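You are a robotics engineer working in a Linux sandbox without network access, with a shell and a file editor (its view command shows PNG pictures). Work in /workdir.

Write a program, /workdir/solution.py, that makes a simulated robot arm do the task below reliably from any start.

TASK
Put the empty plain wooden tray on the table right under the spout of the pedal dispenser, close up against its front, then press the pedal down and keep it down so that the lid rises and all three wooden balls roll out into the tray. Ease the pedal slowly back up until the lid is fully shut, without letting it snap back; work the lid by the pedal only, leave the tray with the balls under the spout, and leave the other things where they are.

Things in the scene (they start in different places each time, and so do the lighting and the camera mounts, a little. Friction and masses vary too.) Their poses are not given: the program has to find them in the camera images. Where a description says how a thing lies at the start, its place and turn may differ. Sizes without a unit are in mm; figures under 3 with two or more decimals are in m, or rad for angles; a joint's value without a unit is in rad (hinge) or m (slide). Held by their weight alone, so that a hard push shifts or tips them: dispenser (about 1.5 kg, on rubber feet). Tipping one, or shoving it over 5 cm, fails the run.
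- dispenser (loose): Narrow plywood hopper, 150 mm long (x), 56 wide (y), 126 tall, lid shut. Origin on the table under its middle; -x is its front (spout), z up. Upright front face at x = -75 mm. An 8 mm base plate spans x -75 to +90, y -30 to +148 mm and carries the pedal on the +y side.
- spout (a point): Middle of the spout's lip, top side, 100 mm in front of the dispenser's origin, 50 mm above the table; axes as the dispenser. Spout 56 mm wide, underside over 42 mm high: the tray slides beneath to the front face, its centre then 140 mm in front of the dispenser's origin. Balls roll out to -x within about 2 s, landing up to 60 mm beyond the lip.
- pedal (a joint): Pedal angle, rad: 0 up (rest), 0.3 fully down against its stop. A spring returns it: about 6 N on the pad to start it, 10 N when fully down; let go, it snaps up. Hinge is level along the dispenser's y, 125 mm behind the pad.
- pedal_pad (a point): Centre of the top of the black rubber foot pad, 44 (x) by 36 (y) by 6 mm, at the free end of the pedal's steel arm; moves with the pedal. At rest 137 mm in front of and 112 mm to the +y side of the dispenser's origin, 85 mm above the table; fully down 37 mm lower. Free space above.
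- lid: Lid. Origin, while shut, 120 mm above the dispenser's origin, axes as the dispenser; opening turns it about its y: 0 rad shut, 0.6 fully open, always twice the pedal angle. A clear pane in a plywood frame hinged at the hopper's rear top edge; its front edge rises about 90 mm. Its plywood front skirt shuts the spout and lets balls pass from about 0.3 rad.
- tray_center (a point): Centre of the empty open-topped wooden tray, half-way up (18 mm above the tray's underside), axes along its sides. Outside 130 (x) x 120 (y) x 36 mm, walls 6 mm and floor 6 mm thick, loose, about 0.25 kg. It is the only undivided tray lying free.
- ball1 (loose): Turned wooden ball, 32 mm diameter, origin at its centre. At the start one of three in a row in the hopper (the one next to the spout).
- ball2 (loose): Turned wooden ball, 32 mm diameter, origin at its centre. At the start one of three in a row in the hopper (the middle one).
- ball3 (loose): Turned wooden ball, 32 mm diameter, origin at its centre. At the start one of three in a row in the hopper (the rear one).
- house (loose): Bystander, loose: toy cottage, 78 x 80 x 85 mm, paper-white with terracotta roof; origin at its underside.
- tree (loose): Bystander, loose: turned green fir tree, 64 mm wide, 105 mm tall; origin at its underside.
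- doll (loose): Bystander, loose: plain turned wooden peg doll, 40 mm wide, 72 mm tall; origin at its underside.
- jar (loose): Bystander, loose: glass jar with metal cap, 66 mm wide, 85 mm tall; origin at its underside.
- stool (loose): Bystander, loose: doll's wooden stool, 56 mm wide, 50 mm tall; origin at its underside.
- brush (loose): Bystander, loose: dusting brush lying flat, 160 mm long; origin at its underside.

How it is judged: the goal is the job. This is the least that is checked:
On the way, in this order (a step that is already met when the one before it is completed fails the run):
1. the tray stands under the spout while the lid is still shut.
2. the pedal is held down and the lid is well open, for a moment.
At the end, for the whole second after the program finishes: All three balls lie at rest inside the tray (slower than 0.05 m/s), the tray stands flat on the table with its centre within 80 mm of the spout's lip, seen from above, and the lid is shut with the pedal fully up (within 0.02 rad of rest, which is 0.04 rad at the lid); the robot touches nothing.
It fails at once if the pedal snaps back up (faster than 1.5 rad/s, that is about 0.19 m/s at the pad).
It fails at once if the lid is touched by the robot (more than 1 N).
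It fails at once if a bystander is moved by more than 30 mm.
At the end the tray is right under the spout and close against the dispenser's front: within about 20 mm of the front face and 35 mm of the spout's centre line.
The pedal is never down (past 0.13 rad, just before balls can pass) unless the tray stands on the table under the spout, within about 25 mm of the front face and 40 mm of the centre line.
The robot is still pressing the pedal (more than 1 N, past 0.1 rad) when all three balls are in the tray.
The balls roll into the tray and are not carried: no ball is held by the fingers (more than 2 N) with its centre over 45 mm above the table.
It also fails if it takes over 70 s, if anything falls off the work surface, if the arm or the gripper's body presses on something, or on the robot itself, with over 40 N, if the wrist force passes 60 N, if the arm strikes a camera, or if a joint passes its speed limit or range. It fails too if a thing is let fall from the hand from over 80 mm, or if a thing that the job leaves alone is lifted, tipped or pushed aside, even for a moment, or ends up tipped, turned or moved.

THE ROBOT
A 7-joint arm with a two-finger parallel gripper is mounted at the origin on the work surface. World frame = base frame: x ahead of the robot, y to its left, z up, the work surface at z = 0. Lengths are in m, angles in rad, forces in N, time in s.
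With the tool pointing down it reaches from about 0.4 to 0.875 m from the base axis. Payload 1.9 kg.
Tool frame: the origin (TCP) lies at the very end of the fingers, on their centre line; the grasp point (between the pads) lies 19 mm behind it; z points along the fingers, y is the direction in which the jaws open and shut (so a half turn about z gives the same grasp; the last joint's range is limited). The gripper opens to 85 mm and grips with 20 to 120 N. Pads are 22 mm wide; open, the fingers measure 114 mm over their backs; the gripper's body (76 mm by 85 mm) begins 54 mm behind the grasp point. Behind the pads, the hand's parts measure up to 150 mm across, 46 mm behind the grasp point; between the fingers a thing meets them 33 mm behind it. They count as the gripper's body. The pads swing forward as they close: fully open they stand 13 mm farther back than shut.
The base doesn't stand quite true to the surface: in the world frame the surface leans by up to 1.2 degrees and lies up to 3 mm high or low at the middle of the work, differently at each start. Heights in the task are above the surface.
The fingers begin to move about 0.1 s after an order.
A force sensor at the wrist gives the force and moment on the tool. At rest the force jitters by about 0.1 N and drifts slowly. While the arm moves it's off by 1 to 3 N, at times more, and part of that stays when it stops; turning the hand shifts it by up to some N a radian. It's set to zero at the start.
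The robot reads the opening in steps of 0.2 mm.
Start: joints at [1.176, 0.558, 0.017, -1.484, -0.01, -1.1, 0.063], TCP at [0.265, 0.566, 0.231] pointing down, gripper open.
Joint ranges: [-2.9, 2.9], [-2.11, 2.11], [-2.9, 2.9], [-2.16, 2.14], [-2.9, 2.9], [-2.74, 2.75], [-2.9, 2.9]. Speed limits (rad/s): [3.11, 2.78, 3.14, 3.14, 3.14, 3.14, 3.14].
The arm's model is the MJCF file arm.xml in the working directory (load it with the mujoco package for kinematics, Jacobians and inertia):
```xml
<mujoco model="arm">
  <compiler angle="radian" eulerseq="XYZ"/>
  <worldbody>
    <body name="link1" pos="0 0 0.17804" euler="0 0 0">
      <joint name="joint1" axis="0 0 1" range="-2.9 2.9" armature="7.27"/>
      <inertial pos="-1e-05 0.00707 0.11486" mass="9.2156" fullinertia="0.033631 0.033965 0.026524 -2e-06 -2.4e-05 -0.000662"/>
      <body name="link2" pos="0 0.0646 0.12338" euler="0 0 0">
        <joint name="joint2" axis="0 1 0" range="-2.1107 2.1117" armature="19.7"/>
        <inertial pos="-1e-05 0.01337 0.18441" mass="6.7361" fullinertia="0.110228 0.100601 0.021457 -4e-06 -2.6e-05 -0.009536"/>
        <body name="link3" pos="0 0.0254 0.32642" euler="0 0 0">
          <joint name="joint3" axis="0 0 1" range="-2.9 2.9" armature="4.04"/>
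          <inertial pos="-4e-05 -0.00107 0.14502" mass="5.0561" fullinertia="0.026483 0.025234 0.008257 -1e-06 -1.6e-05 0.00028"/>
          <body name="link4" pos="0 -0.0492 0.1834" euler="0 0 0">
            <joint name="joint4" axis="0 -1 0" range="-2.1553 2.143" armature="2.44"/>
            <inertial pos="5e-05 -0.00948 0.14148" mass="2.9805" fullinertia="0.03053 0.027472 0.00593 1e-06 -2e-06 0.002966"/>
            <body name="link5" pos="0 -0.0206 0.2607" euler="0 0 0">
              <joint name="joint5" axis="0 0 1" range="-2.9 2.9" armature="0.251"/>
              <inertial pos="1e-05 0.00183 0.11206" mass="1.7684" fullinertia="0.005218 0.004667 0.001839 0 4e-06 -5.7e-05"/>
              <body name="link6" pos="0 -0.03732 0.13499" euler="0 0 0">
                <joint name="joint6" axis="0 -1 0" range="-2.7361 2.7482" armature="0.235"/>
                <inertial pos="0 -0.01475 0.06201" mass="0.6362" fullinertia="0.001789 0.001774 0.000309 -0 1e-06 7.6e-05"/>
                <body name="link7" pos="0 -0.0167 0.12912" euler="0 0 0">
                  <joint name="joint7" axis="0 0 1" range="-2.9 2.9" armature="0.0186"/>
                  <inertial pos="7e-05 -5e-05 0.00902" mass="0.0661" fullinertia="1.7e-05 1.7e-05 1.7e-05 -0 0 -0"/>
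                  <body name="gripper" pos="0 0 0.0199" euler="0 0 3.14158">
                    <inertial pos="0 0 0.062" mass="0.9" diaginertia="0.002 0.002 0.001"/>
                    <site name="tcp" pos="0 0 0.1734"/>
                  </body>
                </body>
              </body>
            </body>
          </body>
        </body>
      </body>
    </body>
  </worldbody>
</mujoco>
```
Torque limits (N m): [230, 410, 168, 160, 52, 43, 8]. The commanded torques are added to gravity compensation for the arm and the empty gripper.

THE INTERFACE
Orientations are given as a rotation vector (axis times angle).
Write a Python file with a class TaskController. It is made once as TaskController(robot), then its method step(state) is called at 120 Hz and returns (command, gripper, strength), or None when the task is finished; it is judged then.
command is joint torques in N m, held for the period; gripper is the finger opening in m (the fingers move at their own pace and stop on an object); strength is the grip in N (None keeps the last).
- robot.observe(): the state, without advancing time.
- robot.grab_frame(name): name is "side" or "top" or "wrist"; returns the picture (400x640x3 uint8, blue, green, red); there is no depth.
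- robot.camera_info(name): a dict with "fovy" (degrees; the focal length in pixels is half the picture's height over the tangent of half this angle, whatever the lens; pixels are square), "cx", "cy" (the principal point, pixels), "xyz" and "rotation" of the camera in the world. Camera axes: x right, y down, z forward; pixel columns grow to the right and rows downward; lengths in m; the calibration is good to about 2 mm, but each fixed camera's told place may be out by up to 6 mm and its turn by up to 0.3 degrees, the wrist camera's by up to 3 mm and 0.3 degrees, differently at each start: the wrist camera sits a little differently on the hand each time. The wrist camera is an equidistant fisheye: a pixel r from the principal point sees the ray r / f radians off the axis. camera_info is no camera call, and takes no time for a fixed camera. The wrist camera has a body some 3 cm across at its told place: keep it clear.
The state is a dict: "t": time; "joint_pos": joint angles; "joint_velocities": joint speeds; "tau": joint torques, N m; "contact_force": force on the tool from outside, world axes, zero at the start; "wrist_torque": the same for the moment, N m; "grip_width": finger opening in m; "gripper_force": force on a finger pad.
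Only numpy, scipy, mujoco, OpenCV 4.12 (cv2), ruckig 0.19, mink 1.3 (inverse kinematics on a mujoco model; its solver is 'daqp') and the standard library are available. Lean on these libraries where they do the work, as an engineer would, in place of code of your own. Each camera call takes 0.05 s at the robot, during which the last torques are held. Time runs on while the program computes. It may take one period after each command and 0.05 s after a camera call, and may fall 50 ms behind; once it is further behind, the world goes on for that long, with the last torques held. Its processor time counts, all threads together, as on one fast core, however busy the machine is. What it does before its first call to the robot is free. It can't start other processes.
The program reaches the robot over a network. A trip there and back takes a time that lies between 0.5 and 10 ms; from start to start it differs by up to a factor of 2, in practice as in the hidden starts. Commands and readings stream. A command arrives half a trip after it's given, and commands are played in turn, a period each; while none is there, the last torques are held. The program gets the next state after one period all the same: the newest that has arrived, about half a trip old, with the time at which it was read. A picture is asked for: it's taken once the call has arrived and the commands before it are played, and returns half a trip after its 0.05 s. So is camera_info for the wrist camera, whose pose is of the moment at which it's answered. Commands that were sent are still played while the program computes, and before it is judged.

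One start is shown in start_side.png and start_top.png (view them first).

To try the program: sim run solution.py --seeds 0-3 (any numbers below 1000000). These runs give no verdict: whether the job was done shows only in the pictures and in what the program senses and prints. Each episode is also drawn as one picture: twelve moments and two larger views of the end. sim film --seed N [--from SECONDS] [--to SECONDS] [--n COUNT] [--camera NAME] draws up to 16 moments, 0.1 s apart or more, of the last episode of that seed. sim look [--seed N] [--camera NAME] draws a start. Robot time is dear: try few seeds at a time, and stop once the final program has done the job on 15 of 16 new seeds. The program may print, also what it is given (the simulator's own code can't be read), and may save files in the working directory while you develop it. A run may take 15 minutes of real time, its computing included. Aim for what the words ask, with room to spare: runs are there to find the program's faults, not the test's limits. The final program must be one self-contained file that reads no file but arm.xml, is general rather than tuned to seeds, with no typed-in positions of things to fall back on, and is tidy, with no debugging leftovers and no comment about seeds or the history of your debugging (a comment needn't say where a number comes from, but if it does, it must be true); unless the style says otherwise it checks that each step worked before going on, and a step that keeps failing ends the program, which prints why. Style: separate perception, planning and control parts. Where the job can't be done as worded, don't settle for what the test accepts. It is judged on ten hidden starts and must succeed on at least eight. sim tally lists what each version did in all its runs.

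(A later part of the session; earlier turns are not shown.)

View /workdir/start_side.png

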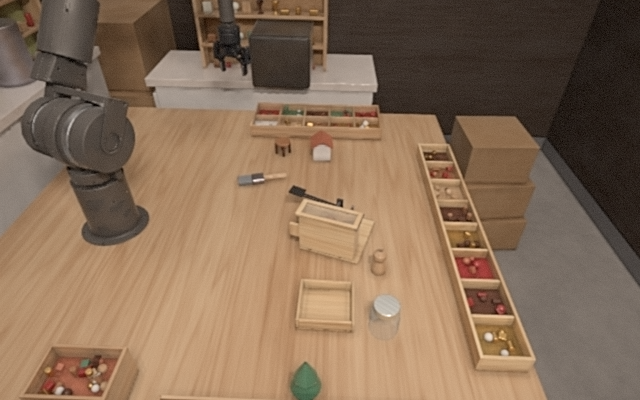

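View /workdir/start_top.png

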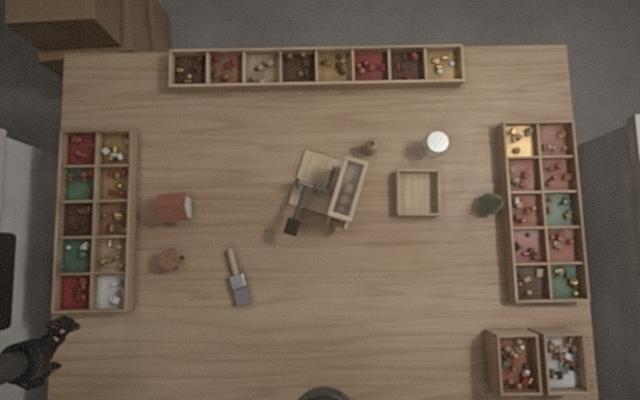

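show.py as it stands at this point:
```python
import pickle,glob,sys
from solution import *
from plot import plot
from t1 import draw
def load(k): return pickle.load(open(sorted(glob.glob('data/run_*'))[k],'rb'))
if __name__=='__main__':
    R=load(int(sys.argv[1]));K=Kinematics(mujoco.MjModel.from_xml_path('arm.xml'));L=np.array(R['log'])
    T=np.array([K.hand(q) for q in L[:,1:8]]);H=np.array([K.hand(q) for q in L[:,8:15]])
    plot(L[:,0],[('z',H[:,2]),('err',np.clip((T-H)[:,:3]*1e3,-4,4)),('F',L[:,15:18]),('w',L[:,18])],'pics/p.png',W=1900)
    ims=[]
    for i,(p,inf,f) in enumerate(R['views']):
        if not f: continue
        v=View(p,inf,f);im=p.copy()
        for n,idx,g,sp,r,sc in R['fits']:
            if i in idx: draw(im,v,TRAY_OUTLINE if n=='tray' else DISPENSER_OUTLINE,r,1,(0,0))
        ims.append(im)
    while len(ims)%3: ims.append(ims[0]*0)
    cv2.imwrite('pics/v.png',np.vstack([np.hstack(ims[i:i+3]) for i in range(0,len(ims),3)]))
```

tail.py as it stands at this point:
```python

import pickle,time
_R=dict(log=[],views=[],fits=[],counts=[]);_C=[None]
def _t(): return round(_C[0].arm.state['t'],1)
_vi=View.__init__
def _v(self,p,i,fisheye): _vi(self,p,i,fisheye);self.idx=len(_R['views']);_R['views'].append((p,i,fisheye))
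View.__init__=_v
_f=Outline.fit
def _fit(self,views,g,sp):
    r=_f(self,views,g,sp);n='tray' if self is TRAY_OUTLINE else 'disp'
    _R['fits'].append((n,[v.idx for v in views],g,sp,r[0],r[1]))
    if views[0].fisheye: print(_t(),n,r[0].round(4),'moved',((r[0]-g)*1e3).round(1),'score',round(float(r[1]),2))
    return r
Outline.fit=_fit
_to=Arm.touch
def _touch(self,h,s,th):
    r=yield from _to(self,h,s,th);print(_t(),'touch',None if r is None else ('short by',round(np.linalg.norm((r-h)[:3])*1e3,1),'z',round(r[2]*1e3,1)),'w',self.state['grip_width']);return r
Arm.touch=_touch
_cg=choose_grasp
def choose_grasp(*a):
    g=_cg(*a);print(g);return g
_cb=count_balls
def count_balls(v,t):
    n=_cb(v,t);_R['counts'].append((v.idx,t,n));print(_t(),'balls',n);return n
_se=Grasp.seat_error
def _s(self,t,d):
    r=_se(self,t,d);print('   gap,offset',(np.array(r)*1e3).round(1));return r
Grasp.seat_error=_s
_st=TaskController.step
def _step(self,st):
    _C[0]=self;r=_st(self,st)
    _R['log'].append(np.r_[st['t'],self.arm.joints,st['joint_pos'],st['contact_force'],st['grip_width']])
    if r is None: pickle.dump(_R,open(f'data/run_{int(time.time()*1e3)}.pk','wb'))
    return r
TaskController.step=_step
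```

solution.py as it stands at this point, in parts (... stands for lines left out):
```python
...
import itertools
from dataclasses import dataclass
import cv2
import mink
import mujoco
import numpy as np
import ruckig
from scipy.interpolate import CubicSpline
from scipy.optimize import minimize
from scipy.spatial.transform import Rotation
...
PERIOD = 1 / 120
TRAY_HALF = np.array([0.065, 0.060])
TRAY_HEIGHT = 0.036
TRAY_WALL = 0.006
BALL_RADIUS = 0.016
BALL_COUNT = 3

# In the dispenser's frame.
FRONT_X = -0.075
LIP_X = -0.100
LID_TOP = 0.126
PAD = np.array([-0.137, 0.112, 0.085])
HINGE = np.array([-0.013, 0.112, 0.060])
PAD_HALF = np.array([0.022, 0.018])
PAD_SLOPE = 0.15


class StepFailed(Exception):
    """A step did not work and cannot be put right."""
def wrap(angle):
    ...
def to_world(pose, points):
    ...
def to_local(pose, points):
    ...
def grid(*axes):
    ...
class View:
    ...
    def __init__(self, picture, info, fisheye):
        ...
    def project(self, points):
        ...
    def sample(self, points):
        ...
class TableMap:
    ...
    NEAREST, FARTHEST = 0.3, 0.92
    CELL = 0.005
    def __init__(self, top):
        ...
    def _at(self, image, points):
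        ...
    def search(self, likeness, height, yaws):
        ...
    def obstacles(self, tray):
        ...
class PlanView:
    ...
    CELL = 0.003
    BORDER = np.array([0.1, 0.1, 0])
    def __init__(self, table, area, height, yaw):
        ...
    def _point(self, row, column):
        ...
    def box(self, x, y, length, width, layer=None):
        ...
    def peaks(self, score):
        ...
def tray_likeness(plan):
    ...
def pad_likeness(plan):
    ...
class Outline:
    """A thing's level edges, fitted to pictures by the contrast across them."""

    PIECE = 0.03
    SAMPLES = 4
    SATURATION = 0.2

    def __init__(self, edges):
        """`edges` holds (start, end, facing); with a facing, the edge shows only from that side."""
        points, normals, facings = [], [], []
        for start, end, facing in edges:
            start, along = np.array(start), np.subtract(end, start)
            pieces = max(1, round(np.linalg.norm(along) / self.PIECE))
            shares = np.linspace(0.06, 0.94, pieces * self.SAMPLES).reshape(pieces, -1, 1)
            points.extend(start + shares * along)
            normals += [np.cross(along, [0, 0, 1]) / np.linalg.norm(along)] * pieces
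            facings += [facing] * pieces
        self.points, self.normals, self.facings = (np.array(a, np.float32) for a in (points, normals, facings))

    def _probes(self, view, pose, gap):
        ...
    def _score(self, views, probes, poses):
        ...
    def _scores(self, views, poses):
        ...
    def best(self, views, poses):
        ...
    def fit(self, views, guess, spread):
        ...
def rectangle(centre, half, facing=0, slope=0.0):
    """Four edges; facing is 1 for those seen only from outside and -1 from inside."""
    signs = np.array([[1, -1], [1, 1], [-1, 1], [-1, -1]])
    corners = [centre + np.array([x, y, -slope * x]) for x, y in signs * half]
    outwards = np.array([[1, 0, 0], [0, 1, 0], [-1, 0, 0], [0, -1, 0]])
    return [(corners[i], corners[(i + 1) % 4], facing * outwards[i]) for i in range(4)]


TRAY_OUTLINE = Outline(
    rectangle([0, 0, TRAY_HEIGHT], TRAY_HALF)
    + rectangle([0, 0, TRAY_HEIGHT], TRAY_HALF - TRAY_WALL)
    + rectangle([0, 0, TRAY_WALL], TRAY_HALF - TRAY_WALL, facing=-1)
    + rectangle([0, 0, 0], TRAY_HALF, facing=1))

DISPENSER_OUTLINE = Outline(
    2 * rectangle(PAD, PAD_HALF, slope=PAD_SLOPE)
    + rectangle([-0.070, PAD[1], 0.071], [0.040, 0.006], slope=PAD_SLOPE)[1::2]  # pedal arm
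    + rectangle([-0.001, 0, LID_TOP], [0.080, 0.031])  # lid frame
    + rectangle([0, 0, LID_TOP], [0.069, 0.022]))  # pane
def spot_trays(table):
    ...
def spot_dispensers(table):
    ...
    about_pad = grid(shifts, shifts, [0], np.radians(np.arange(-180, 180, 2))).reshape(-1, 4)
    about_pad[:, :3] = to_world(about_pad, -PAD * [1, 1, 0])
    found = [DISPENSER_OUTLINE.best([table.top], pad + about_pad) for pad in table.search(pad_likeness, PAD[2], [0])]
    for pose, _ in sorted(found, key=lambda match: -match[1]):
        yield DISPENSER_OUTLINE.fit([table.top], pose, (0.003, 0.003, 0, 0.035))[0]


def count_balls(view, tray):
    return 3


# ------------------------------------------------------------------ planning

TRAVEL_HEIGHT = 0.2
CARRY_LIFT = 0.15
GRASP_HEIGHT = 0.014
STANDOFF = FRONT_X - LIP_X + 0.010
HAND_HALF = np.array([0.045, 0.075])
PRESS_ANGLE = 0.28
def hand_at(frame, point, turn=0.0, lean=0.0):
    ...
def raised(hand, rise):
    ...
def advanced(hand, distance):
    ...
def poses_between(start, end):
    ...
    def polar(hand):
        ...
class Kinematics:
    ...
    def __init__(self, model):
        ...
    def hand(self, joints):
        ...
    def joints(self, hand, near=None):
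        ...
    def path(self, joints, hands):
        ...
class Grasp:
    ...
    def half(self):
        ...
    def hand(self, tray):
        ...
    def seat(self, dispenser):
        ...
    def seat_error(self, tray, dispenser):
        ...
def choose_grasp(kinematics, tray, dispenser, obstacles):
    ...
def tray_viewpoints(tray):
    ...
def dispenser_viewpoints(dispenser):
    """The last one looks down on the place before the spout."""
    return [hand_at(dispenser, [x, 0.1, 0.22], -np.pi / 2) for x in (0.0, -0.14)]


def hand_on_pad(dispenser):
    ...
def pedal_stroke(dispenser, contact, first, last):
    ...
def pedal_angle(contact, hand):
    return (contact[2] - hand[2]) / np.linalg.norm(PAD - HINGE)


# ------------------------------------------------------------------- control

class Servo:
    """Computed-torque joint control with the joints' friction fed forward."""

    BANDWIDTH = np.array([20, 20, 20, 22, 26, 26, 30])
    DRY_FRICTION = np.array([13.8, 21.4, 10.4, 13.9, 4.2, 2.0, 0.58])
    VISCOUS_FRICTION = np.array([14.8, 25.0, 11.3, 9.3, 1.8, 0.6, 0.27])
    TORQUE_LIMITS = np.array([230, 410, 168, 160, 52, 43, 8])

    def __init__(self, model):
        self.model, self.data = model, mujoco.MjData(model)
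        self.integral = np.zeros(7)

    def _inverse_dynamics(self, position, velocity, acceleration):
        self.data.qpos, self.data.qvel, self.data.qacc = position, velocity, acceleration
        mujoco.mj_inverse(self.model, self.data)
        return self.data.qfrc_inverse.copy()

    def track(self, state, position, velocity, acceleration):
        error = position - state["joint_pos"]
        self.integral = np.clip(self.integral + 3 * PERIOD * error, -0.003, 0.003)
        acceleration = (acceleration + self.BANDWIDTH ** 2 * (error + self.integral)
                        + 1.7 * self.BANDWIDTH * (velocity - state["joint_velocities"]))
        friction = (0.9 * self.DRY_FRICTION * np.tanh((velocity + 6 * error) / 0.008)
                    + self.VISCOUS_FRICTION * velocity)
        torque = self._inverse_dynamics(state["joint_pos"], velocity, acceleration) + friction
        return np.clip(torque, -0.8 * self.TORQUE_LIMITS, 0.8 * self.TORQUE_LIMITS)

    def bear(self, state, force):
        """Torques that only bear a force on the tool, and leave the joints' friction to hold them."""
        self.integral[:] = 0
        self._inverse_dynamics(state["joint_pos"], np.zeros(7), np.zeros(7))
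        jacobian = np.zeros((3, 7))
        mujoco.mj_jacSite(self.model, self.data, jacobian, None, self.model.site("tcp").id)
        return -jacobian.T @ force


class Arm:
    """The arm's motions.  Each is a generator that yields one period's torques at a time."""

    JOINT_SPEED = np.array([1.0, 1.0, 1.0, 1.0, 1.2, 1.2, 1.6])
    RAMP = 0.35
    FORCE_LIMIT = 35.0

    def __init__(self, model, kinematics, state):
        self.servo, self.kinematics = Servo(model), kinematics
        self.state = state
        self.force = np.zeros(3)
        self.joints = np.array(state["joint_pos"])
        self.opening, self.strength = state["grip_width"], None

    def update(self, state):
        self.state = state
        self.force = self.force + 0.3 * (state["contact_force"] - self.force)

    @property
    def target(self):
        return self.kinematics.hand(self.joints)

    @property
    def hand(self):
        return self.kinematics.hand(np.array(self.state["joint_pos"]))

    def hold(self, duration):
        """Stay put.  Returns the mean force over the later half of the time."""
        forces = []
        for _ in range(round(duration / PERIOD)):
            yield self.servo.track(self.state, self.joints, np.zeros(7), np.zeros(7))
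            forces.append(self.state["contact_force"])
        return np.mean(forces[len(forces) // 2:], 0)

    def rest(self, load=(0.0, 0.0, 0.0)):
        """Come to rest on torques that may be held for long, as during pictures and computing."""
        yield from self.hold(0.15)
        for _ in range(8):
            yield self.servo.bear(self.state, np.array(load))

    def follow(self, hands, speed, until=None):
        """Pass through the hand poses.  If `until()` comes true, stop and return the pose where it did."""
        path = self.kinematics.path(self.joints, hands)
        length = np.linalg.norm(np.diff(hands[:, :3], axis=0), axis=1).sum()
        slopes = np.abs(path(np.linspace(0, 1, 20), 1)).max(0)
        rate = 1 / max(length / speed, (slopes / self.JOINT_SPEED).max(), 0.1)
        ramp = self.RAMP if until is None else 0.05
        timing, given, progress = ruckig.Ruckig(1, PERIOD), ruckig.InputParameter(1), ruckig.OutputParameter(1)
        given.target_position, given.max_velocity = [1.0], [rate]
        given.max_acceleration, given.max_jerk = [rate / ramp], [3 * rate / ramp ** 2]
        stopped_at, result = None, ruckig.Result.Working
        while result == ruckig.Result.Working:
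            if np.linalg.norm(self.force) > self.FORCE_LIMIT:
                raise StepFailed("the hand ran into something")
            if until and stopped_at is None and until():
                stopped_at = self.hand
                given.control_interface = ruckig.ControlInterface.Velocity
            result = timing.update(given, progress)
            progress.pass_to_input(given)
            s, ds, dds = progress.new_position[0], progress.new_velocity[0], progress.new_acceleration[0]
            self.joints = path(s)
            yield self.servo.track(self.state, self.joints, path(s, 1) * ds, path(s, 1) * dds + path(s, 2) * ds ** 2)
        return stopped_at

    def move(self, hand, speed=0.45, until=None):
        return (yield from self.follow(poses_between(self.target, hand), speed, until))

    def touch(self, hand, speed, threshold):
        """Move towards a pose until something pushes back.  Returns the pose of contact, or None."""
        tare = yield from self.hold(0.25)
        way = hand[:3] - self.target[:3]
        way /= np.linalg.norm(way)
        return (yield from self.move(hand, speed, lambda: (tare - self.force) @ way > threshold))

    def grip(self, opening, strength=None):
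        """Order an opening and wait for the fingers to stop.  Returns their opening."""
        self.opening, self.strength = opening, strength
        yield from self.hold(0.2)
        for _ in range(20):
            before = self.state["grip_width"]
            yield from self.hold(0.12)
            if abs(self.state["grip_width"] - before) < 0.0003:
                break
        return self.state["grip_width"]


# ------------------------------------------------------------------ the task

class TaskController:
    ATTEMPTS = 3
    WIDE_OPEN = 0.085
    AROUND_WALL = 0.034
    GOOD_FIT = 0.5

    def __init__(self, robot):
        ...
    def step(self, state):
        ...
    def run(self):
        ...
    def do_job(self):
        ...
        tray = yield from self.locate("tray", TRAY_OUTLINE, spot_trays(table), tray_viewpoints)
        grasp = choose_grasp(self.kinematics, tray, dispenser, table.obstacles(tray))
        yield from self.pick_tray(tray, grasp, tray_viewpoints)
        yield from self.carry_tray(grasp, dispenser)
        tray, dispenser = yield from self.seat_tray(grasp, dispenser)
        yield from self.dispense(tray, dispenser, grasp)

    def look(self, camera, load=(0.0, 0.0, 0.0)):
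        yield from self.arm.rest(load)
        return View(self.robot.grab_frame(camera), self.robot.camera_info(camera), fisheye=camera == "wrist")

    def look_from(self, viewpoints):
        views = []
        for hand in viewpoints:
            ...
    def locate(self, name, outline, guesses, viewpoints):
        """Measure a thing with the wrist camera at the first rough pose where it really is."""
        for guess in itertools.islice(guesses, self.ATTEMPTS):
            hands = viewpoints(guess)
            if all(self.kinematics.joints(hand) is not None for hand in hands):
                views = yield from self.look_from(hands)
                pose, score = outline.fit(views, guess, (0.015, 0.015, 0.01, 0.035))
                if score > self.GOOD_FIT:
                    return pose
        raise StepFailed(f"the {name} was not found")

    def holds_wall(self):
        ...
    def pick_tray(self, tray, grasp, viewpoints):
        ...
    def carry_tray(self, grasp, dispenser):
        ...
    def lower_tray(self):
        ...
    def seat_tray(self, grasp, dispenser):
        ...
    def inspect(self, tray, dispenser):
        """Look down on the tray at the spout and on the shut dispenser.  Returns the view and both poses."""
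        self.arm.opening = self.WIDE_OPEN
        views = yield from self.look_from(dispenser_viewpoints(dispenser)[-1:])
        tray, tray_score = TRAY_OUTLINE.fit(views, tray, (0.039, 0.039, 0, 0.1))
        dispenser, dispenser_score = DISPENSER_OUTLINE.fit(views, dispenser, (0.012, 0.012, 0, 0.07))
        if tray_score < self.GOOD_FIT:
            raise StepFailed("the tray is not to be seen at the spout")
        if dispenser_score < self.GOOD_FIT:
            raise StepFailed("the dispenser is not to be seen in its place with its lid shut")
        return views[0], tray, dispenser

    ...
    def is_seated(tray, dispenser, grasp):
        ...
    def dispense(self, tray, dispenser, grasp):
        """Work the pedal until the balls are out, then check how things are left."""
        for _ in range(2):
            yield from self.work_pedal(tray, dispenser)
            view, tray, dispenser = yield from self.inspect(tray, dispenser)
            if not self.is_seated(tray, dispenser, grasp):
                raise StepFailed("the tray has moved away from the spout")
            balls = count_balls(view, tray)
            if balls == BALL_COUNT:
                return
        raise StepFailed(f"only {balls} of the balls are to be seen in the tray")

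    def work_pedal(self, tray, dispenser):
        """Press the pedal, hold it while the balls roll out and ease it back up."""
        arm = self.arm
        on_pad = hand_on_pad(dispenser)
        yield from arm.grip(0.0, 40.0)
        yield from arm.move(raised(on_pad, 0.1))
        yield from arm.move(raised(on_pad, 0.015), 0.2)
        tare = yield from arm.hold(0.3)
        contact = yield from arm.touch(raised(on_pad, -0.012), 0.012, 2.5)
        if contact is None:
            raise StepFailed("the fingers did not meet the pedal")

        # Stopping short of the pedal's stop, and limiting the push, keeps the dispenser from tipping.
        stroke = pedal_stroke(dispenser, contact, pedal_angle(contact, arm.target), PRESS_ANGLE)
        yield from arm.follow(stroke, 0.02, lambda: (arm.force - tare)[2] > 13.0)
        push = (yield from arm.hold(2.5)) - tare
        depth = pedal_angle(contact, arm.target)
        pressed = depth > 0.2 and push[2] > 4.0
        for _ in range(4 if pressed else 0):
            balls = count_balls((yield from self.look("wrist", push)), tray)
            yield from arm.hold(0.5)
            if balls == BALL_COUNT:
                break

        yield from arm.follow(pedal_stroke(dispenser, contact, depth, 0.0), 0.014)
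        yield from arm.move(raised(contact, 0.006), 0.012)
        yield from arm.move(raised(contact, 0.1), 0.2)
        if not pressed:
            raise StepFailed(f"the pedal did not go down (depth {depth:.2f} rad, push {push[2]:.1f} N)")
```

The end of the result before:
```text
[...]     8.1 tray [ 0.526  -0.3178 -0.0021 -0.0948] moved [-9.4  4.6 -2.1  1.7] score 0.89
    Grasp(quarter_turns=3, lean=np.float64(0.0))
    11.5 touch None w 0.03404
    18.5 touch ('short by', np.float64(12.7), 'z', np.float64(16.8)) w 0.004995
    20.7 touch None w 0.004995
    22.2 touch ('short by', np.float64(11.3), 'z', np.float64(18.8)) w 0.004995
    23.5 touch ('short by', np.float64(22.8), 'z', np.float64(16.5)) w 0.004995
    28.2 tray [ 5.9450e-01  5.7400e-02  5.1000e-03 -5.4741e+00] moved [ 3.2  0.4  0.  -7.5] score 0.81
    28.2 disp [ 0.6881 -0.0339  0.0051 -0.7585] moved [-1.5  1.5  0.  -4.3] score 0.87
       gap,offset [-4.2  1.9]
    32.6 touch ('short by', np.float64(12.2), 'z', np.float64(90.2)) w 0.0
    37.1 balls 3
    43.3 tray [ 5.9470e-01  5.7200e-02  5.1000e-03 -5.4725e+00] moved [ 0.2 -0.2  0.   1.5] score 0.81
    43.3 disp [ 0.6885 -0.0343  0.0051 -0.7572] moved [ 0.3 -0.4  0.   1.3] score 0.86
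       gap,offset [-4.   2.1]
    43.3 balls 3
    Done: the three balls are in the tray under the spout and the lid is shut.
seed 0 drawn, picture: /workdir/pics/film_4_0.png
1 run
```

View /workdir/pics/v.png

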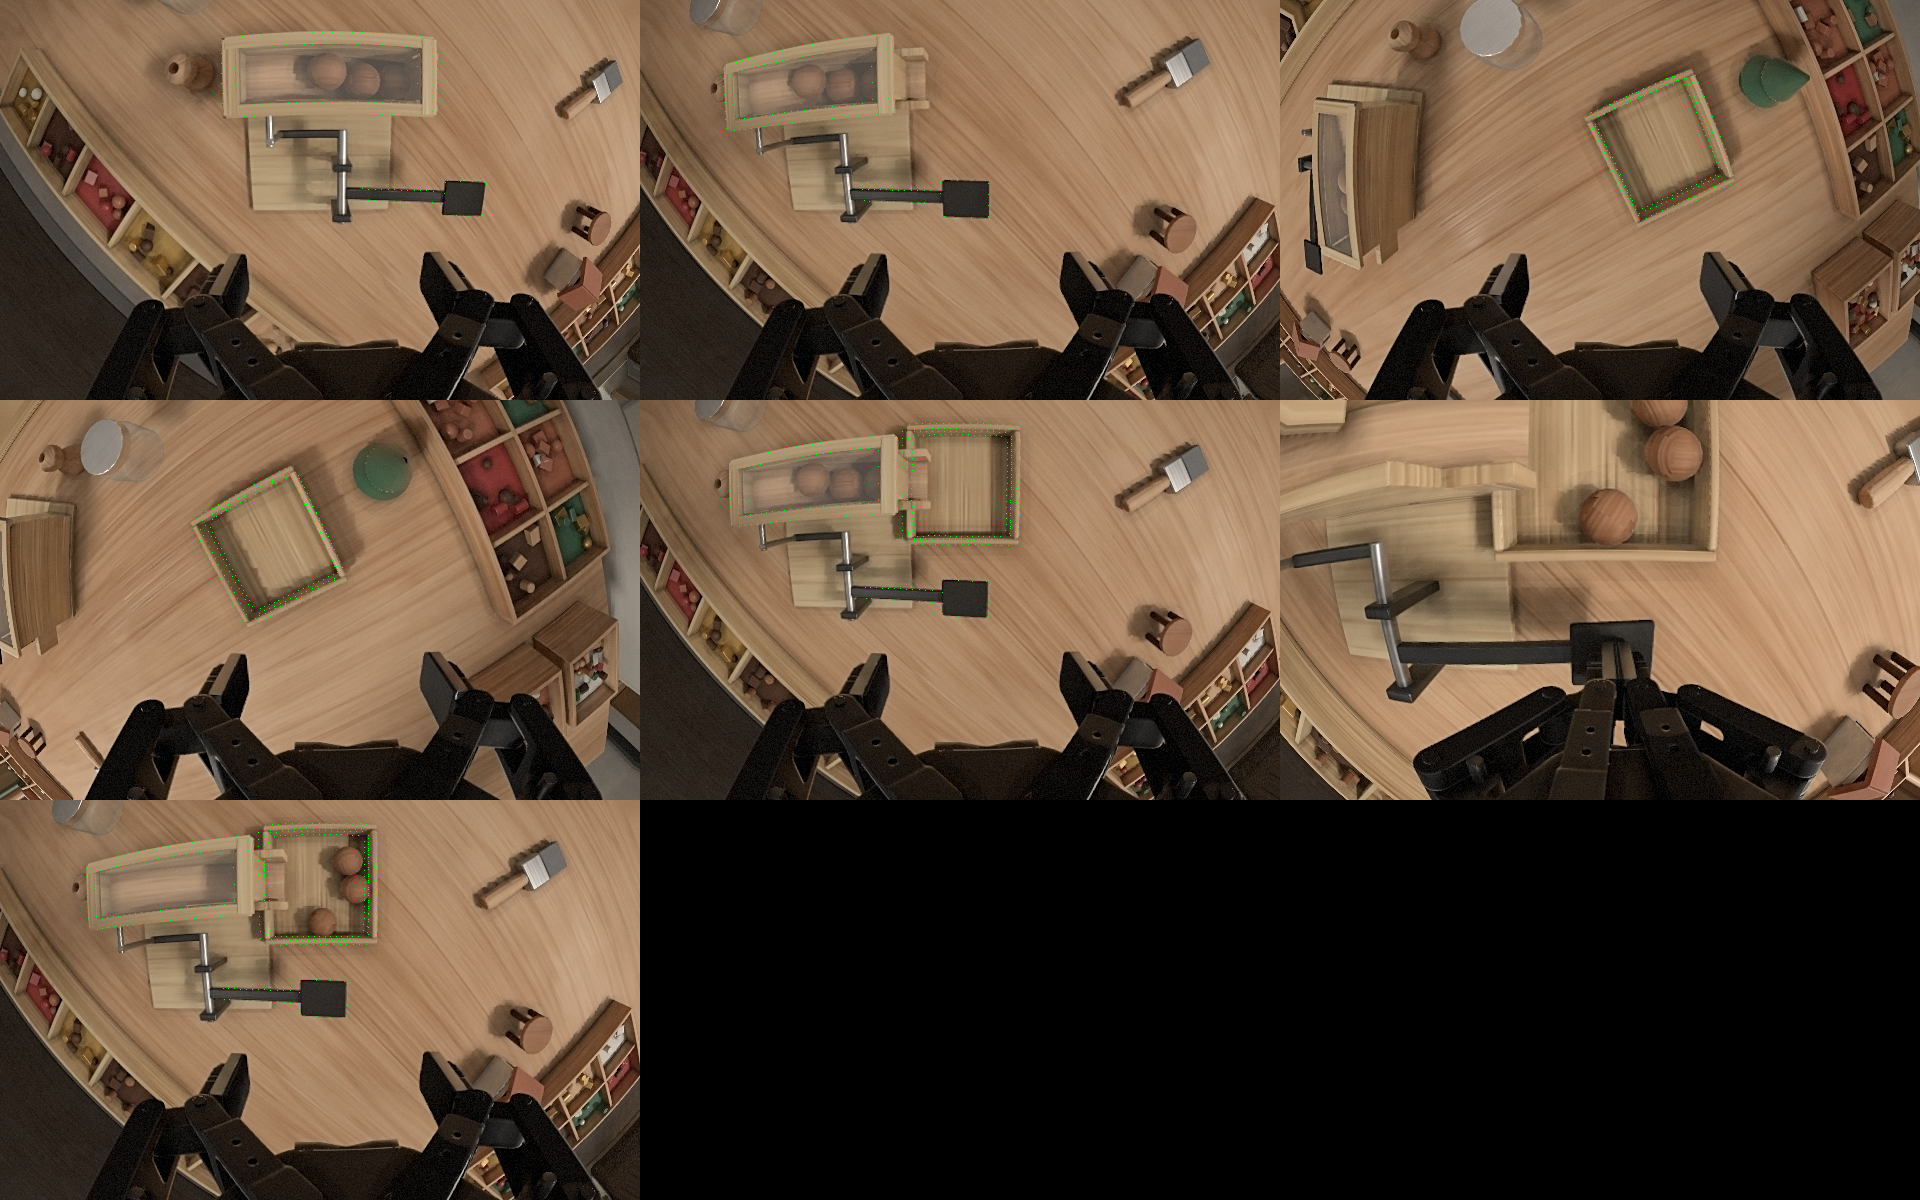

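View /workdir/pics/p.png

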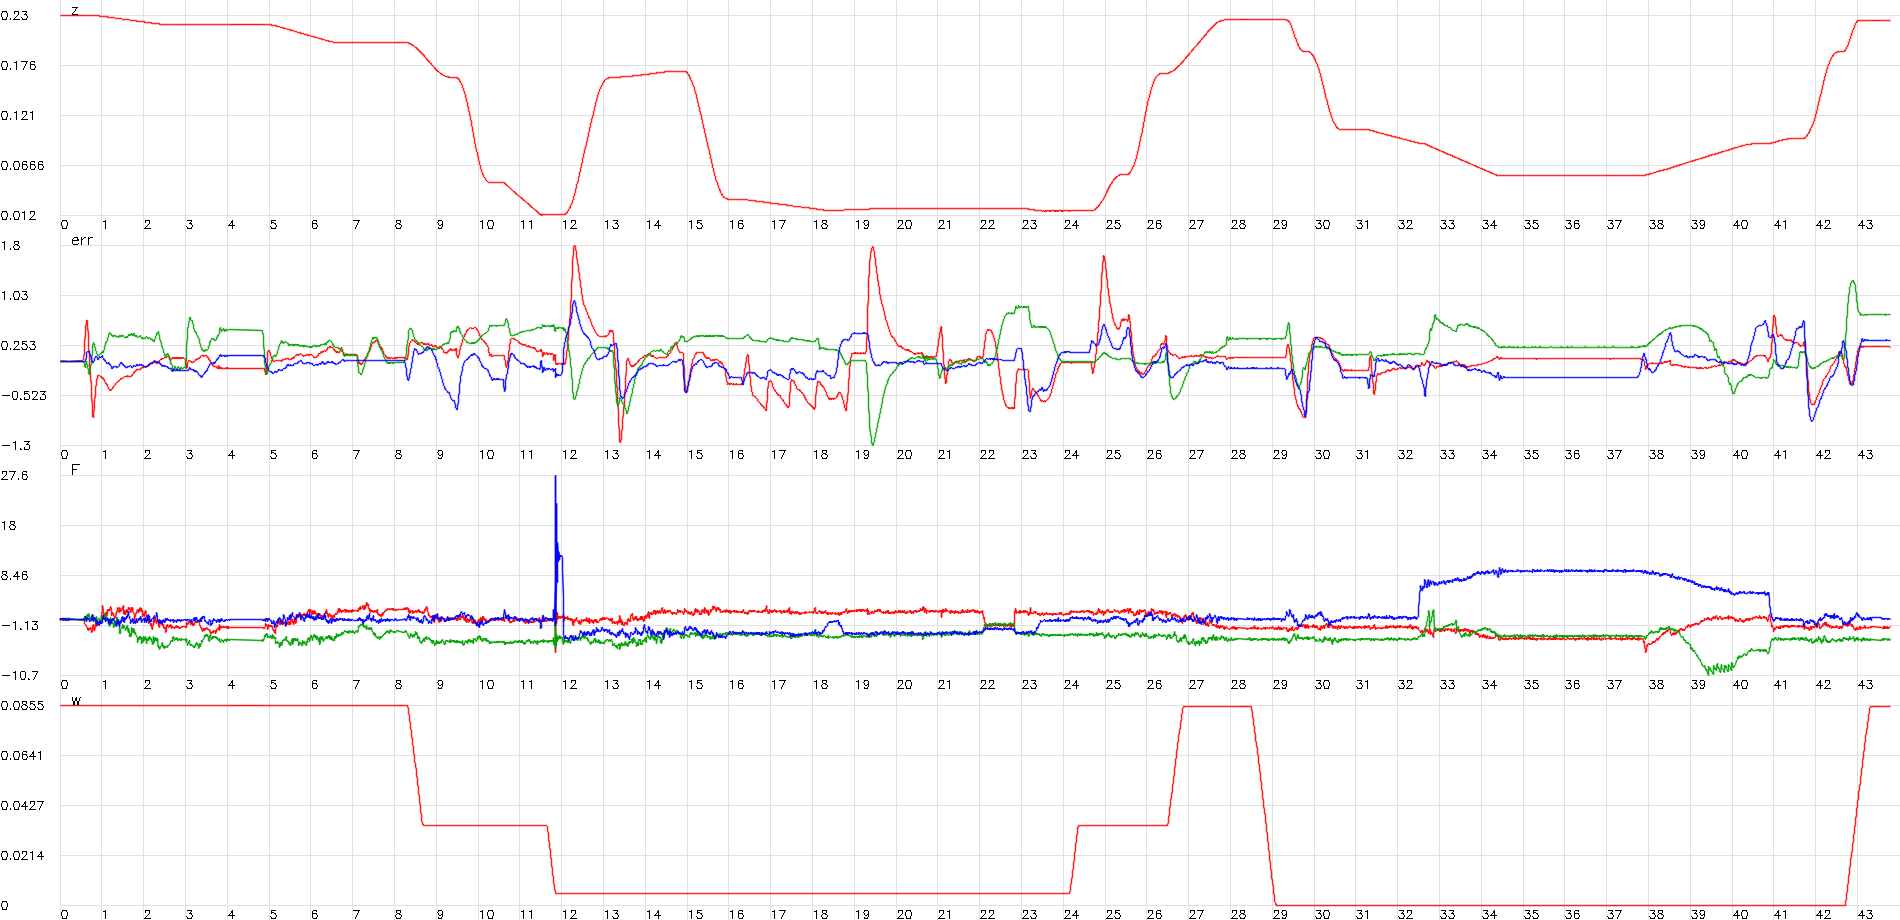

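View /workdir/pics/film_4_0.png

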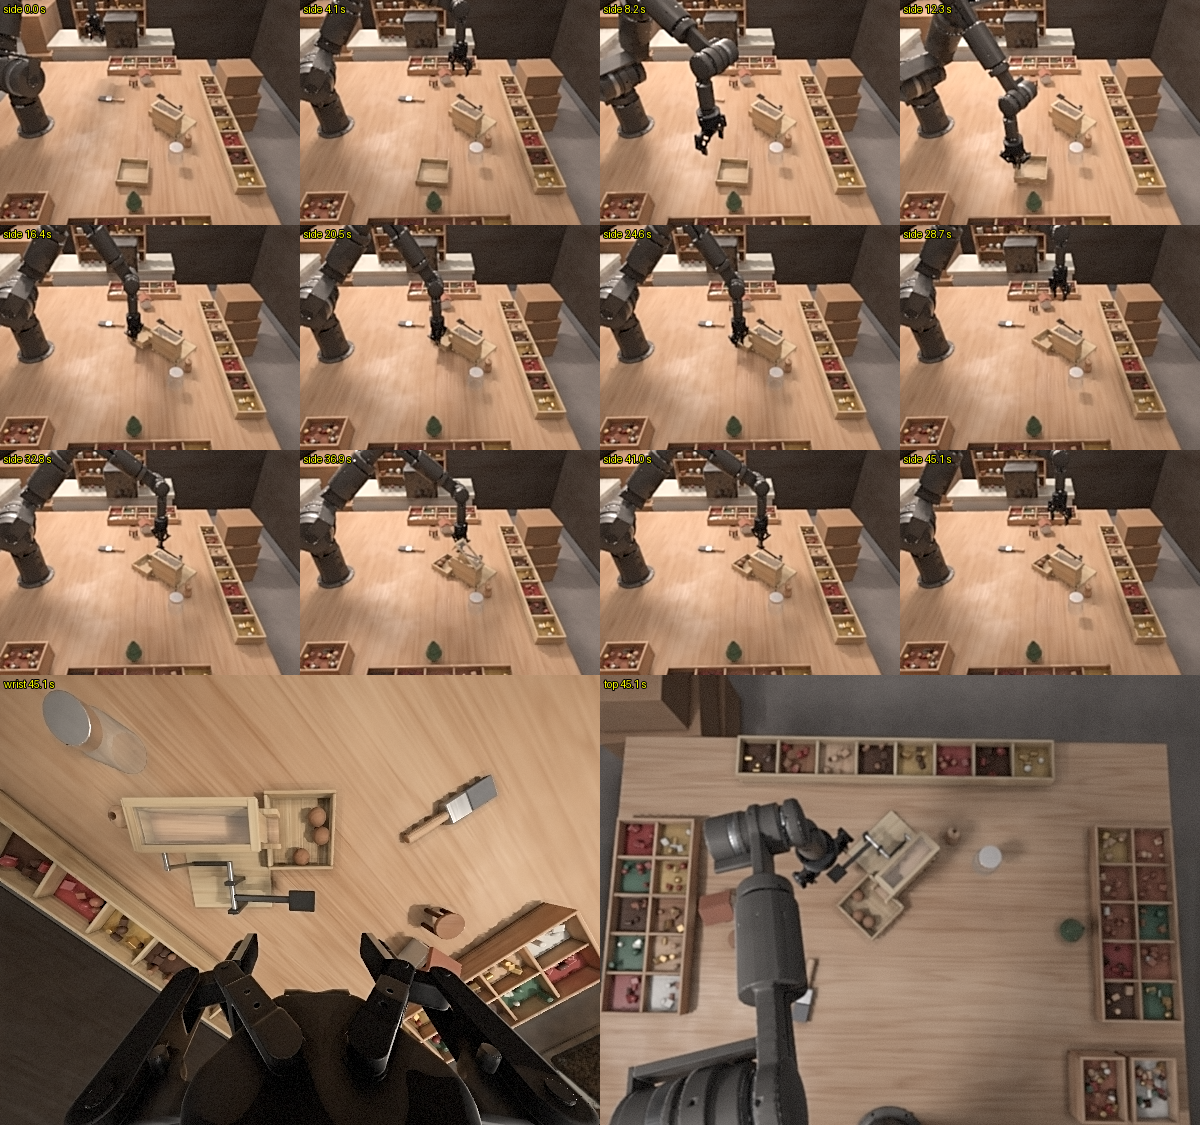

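```bash
cd /workdir; cat > an3.py <<'E'
from show import *
from scipy.optimize import least_squares
R=load(-1);V=[View(*v) for v in R['views']]
F=[f for f in R['fits'] if V[f[1][0]].fisheye]
for n,idx,g,sp,r,sc in F:
    if n=='tray':
        for q in (0,1):
            p,s=TRAY_OUTLINE.fit([V[i] for i in idx],r+[0,0,0,q*np.pi/2],(.009,.009,.015,.035));print(idx,q,p.round(4),s)
d=F[0][4]
def rect(i,z,x0,x1,y0,y1):
    P=to_world(d,grid(np.arange(y1,y0,-.00025),np.arange(x0,x1,.00025),[z])[:,:,0][...,[1,0,2]]);u,v=V[i].project(P)
    im=cv2.remap(R['views'][i][0],u,v,cv2.INTER_CUBIC)
    for x in np.arange(-.3,.3,.02):
        c=int((x-x0)/.00025);cv2.line(im,(c,0),(c,im.shape[0]),(255,255,0),1);cv2.putText(im,f'{x*1e3:.0f}',(c,12),0,.4,(255,255,255))
        c=int((y1-x)/.00025);cv2.line(im,(0,c),(im.shape[1],c),(255,255,0),1);cv2.putText(im,f'{x*1e3:.0f}',(0,c),0,.4,(255,255,255))
    return im
cv2.imwrite('pics/z0.png',np.vstack([np.hstack([rect(i,z,x0,x0+.23,y0,y0+.09)[:360,:920] for i in ii]) for z,x0,y0,ii in [(.126,-.115,-.045,(1,2)),(.06,-.17,.07,(1,2)),(.06,-.17,.07,(5,6))]]))
E
python an3.py
```

View /workdir/pics/z0.png

```text
[3, 4] 0 [ 0.526  -0.3177 -0.002  -0.0948] 0.8918024897575378
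[3, 4] 1 [ 0.5293 -0.3187 -0.0187  1.4815] 0.7828495502471924
[5] 0 [ 5.9420e-01  5.7000e-02  1.9000e-03 -5.4748e+00] 0.8277568817138672
[5] 1 [ 0.5972  0.0517  0.0107 -3.9046] 0.7760567665100098
[7] 0 [ 5.9470e-01  5.7200e-02  1.5000e-03 -5.4641e+00] 0.823261559009552
[7] 1 [ 0.5919  0.0573  0.0158 -3.8943] 0.7689392566680908
```

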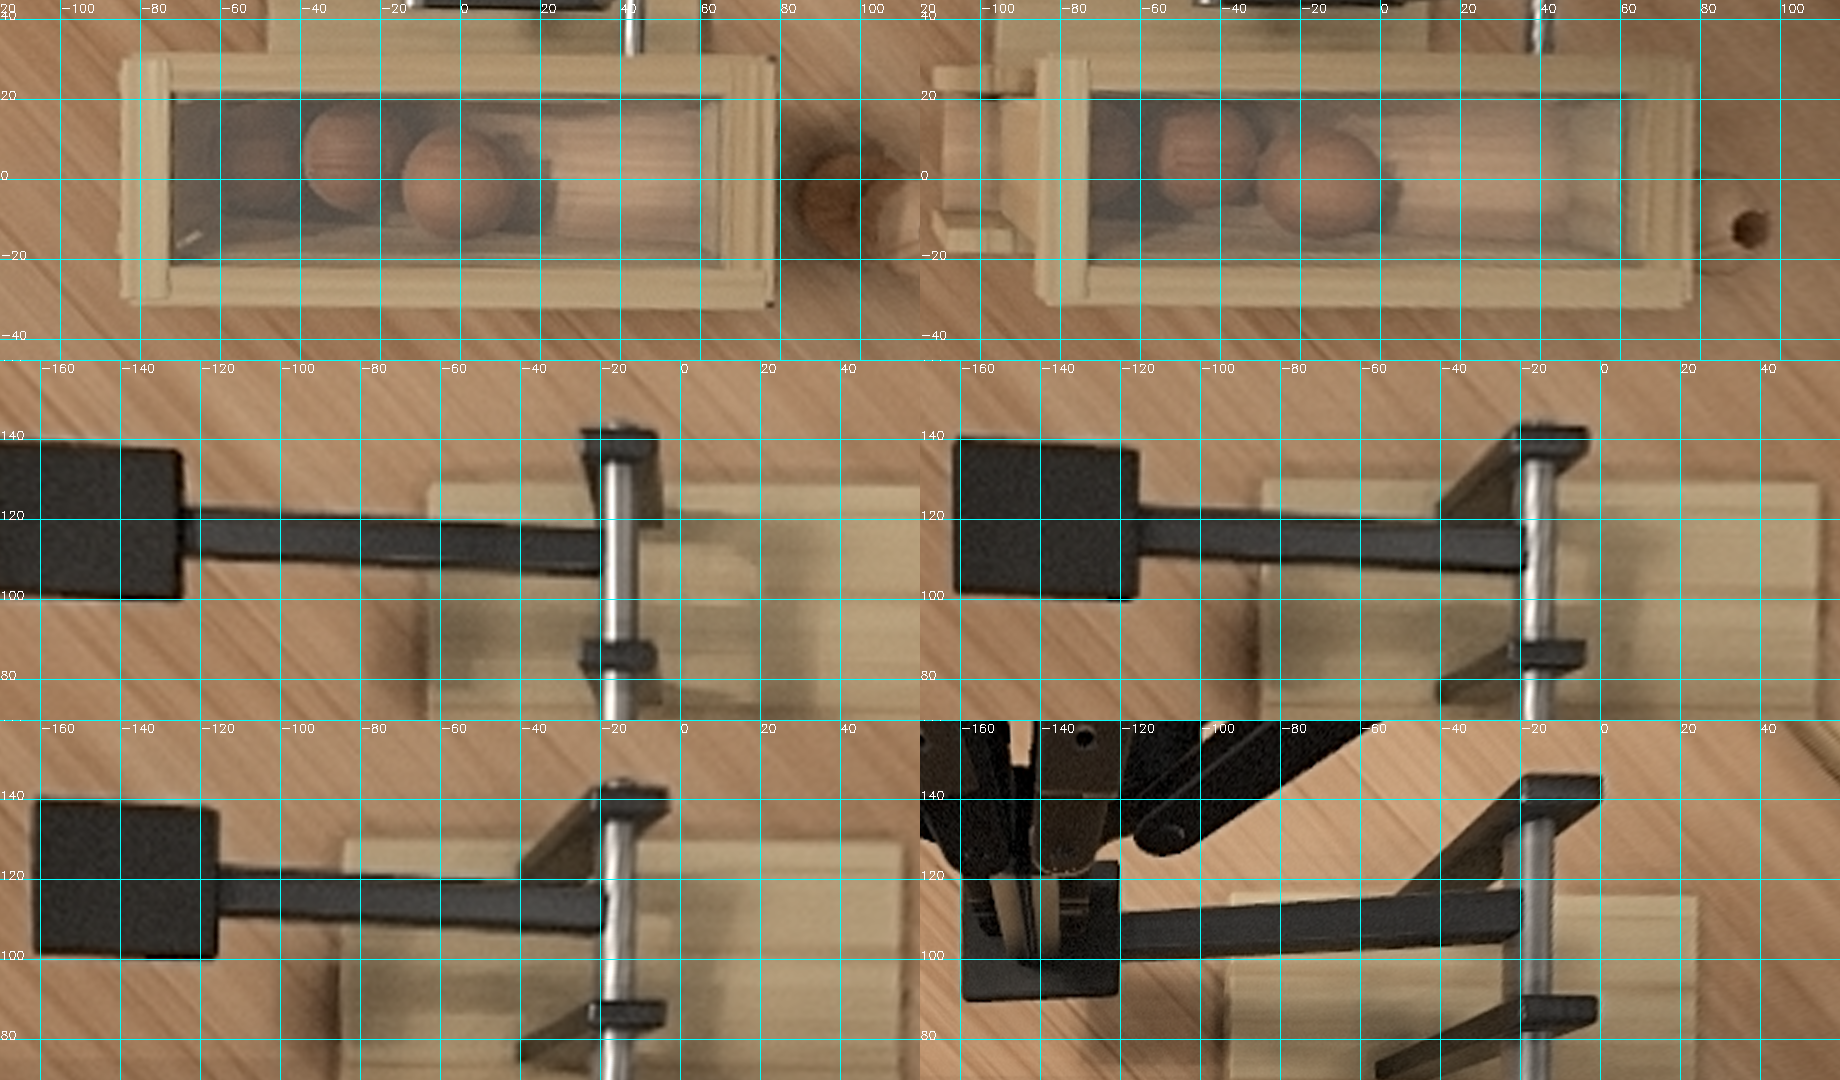

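```bash
cd /workdir; python - <<'E'
s=open('solution.py').read()
def rep(a,b):
    global s
    assert a in s,a
    s=s.replace(a,b)
rep("HINGE = np.array([-0.013,","HINGE = np.array([-0.015,")
rep("rectangle([-0.001, 0, LID_TOP], [0.080, 0.031])","rectangle([-0.0025, 0, LID_TOP], [0.082, 0.0315])")
rep("rectangle([0, 0, LID_TOP], [0.069, 0.022])","rectangle([-0.003, 0, LID_TOP], [0.069, 0.0215])")
rep('''    def __init__(self, edges):
        """`edges` holds (start, end, facing); with a facing, the edge shows only from that side."""
''','''    def __init__(self, edges, lookalike_turns=(0.0,)):
        """`edges` holds (start, end, facing); with a facing, the edge shows only from that side.

        `lookalike_turns` are the turns that a distant picture may not tell apart.
        """
        self.lookalike_turns = lookalike_turns
''')
rep("+ rectangle([0, 0, 0], TRAY_HALF, facing=1))","+ rectangle([0, 0, 0], TRAY_HALF, facing=1),\n    lookalike_turns=(0.0, np.pi / 2))")
rep('''                pose, score = outline.fit(views, guess, (0.015, 0.015, 0.01, 0.035))
''','''                fits = [outline.fit(views, guess + [0, 0, 0, turn], (0.018, 0.018, 0.01, 0.035))
                        for turn in outline.lookalike_turns]
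                pose, score = max(fits, key=lambda fit: fit[1])
''')
rep("[x, 0.1, 0.22]","[x, 0.085, 0.22]")
rep('''def count_balls(view, tray):
    return 3
''','''def ball_scores(view, tray):
    """Places on the tray's floor, and how much of a ball's outline shows at each: redder or darker inside."""
    x, y = TRAY_HALF - TRAY_WALL - BALL_RADIUS + 0.005
    places = grid(np.arange(-x, x, 0.0015), np.arange(-y, y, 0.0015), [TRAY_WALL + BALL_RADIUS])
    centres = to_world(tray, places.reshape(-1, 3))
    sight = centres - view.position
    across = np.cross(sight, [1, 0, 0])
    axes = np.stack([across, np.cross(sight, across)], 1)
    angles = np.linspace(0, 2 * np.pi, 24, endpoint=False)
    spokes = np.stack([np.cos(angles), np.sin(angles)], 1) @ (axes / np.linalg.norm(axes, axis=2, keepdims=True))
    inside, outside = (view.sample(centres[:, None] + (BALL_RADIUS + gap) * spokes) for gap in (-0.003, 0.003))
    redness = (inside - outside) @ [0, -1, 1]
    return centres, np.tanh(redness / 0.05).mean(1)


def count_balls(view, tray):
    centres, scores = ball_scores(view, tray)
    count = 0
    while scores.max() > 0.4:
        scores[np.linalg.norm(centres - centres[scores.argmax()], axis=1) < 1.7 * BALL_RADIUS] = 0
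        count += 1
    return count
''')
rep("redder or darker inside","redder inside than outside")
a=s.index("        push = (yield from arm.hold(2.5))")
s=s[:a]+'''        push = ((yield from arm.hold(self.ROLL_OUT_TIME)) - tare)[2]
        depth = pedal_angle(contact, arm.target)

        yield from arm.follow(pedal_stroke(dispenser, contact, depth, 0.015), 0.014)
        push_near_top = ((yield from arm.hold(0.2)) - tare)[2]
        yield from arm.move(raised(contact, 0.005), 0.01)
        yield from arm.move(raised(contact, 0.1), 0.2)
        if depth < 0.2 or push < 4.0:
            raise StepFailed(f"the pedal did not go down (depth {depth:.2f} rad, push {push:.1f} N)")
        if push_near_top < 1.5:
            raise StepFailed("the pedal did not come back up with the fingers")
'''
rep("    GOOD_FIT = 0.5\n","    GOOD_FIT = 0.55\n    ROLL_OUT_TIME = 4.0\n")
rep("work_pedal(tray, dispenser)","work_pedal(dispenser)");rep("work_pedal(self, tray, dispenser)","work_pedal(self, dispenser)")
rep('''    def look(self, camera, load=(0.0, 0.0, 0.0)):
        yield from self.arm.rest(load)''','''    def look(self, camera):
        yield from self.arm.rest()''')
a=s.index("    def bear(");b=s.index("class Arm:")
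s=s[:a]+'''    def let_rest(self):
        """No torque: gravity is compensated already, and the joints' friction holds the arm."""
        self.integral[:] = 0
        return np.zeros(7)


'''+s[b:]
rep("def rest(self, load=(0.0, 0.0, 0.0)):","def rest(self):")
rep("self.servo.bear(self.state, np.array(load))","self.servo.let_rest()")
rep("TRAY_OUTLINE.fit(views, tray, (0.039, 0.039, 0, 0.1))","TRAY_OUTLINE.fit(views, tray, (0.027, 0.027, 0.005, 0.07))")
open('solution.py','w').write(s)
s=open('tail.py').read()
rep("print(_t(),'balls',n)","c,sc=ball_scores(v,t);o=[]\n    for _ in range(4): o.append(round(float(sc.max()),2));sc[np.linalg.norm(c-c[sc.argmax()],axis=1)<.027]=-1\n    print(_t(),'balls',n,o)")
rep("('short by',round(np.linalg.norm((r-h)[:3])*1e3,1),'z',round(r[2]*1e3,1))","f'short by {np.linalg.norm((r-h)[:3])*1e3:.1f} z {r[2]*1e3:.1f}'")
s=s.replace("import pickle,time","import pickle,time\nnp.set_printoptions(suppress=True)")
s+='''
_h=Arm.hold
def _hold(self,d):
    r=yield from _h(self,d)
    if d in (4.0,0.3) or d==0.2 and self.state['grip_width']<.001 and self.target[2]<.12: print(_t(),'hold',d,r.round(1),'z',round(self.hand[2]*1e3,1))
    return r
Arm.hold=_hold
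'''
open('tail.py','w').write(s)
E
cat solution.py tail.py > dev.py; sim run dev.py --seeds 17; sim run dev.py --seeds 19; sim run dev.py --seeds 26; sim run dev.py --seeds 46
```

```text
seed 17: ran (46.42 s, 1.62 s of it while the program computed)
  peaks (forces smoothed over 0.04 s; joint_speed as a share of its limit): {'wrist_N': 9.67, 'joint_speed': 0.5}
  printed:
    3.9 disp [ 0.607  -0.0641  0.0032 -0.5091] moved [ 6.2 -5.2  3.2  8.3] score 0.81
    7.8 tray [ 0.5154 -0.2221 -0.0051 -0.3844] moved [ 9.9 -6.7 -5.1 -3.5] score 0.85
    7.8 tray [ 0.5092 -0.224  -0.0073  1.1849] moved [ 3.7 -8.6 -7.3 -5.1] score 0.77
    Grasp(quarter_turns=0, lean=np.float64(0.08))
    10.9 touch None w 0.03404
    17.6 touch short by 11.9 z 14.0 w 0.004995
    19.9 touch None w 0.004995
    23.2 touch None w 0.004995
    23.9 touch short by 22.8 z 13.8 w 0.004995
    28.7 tray [ 0.4858  0.0011  0.0038 -0.5188] moved [ 1.  -3.   0.7 -9.7] score 0.81
    28.7 disp [ 0.6066 -0.0642  0.0032 -0.5123] moved [-0.4 -0.   0.  -3.1] score 0.82
       gap,offset [-2.7 -2.4]
    31.5 hold 0.3 [ 0.2 -1.2  0.3] z 103.4
    33.1 touch short by 12.2 z 88.4 w 0.0
    38.9 hold 4.0 [-2.4 -0.1  9.6] z 53.8
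    41.9 hold 0.2 [ 1.1 -1.1  5.8] z 86.1
    44.7 tray [ 0.4855  0.0011  0.0039 -0.5184] moved [-0.3  0.   0.   0.5] score 0.8
    44.7 disp [ 0.606  -0.0636  0.0032 -0.5163] moved [-0.6  0.5  0.  -4. ] score 0.84
       gap,offset [-3.2 -3.2]
    44.7 balls 3 [0.91, 0.88, 0.72, 0.35]
    Done: the three balls are in the tray under the spout and the lid is shut.
seed 17 drawn, picture: /workdir/pics/film_5_17.png
1 run
seed 19: ran (17.72 s, 1.42 s of it while the program computed)
  peaks (forces smoothed over 0.04 s; joint_speed as a share of its limit): {'wrist_N': 45.49, 'joint_speed': 0.5}
  printed:
    4.0 disp [ 0.6014  0.1802  0.0035 -0.5338] moved [-2.9 -6.5  3.5 -6.5] score 0.95
    8.1 tray [ 0.5336 -0.2375 -0.0056  0.5002] moved [ -4.5 -12.1  -5.6  -5.6] score 0.85
    8.1 tray [ 0.5294 -0.2342 -0.0014  2.071 ] moved [-8.7 -8.8 -1.4 -5.5] score 0.82
    Grasp(quarter_turns=3, lean=np.float64(0.0))
    11.4 touch None w 0.03404
    Stopped: the hand ran into something.
seed 19 drawn, picture: /workdir/pics/film_6_19.png
1 run
seed 26: ran (44.09 s, 1.78 s of it while the program computed)
  peaks (forces smoothed over 0.04 s; joint_speed as a share of its limit): {'wrist_N': 10.47, 'joint_speed': 0.5}
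  printed:
    3.7 disp [ 0.6646  0.144  -0.003   0.298 ] moved [ 5.5  2.3 -3.   6.4] score 0.84
    7.0 tray [ 0.6392 -0.1832 -0.0025  0.4864] moved [-2.5 -6.3 -2.5  1.2] score 0.87
    7.0 tray [ 0.6496 -0.1831 -0.0032  2.0516] moved [ 7.9 -6.2 -3.2 -4.3] score 0.74
    Grasp(quarter_turns=3, lean=np.float64(0.0))
    10.6 touch None w 0.03404
    16.8 touch short by 14.7 z 10.7 w 0.004995
    19.1 touch None w 0.004995
    20.2 touch short by 14.1 z 12.7 w 0.004995
    21.5 touch short by 22.9 z 10.5 w 0.004995
    26.2 tray [ 0.5371  0.1082 -0.0028 -4.4246] moved [  1.5   3.8   0.1 -10.2] score 0.76
    26.2 disp [ 0.6645  0.1438 -0.003   0.2956] moved [-0.2 -0.2  0.  -2.5] score 0.8
       gap,offset [-2.8  3. ]
    29.1 hold 0.3 [-0.2 -0.2  0. ] z 97.3
    30.7 touch short by 12.3 z 82.3 w 0.0
    36.5 hold 4.0 [-2.3 -3.   9.2] z 47.8
    39.5 hold 0.2 [ 2.3 -3.   5.2] z 80.1
    42.3 tray [ 0.5376  0.1076 -0.0028 -4.411 ] moved [ 0.5 -0.6  0.1 13.6] score 0.82
    42.3 disp [ 0.6647  0.1431 -0.003   0.2972] moved [ 0.2 -0.7  0.   1.6] score 0.81
       gap,offset [-3.1  3.2]
    42.3 balls 3 [0.94, 0.8, 0.79, 0.34]
    Done: the three balls are in the tray under the spout and the lid is shut.
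seed 26 drawn, picture: /workdir/pics/film_7_26.png
1 run
seed 46: ran (12.77 s, 1.52 s of it while the program computed)
  peaks (forces smoothed over 0.04 s; joint_speed as a share of its limit): {'wrist_N': 54.13, 'joint_speed': 0.5}
  printed:
    4.2 disp [ 0.7114 -0.0418 -0.0012 -0.0506] moved [ 1.5  0.  -1.2 -6. ] score 0.74
    7.8 tray [ 0.4947 -0.3596 -0.0148 -0.2026] moved [ -6.3   1.7 -14.8   9.6] score 0.81
    7.8 tray [ 0.4956 -0.3652  0.0055  1.3571] moved [-5.5 -4.   5.5 -1.5] score 0.67
    Grasp(quarter_turns=3, lean=np.float64(0.0))
    Stopped: the hand ran into something.
seed 46 drawn, picture: /workdir/pics/film_8_46.png
1 run
```

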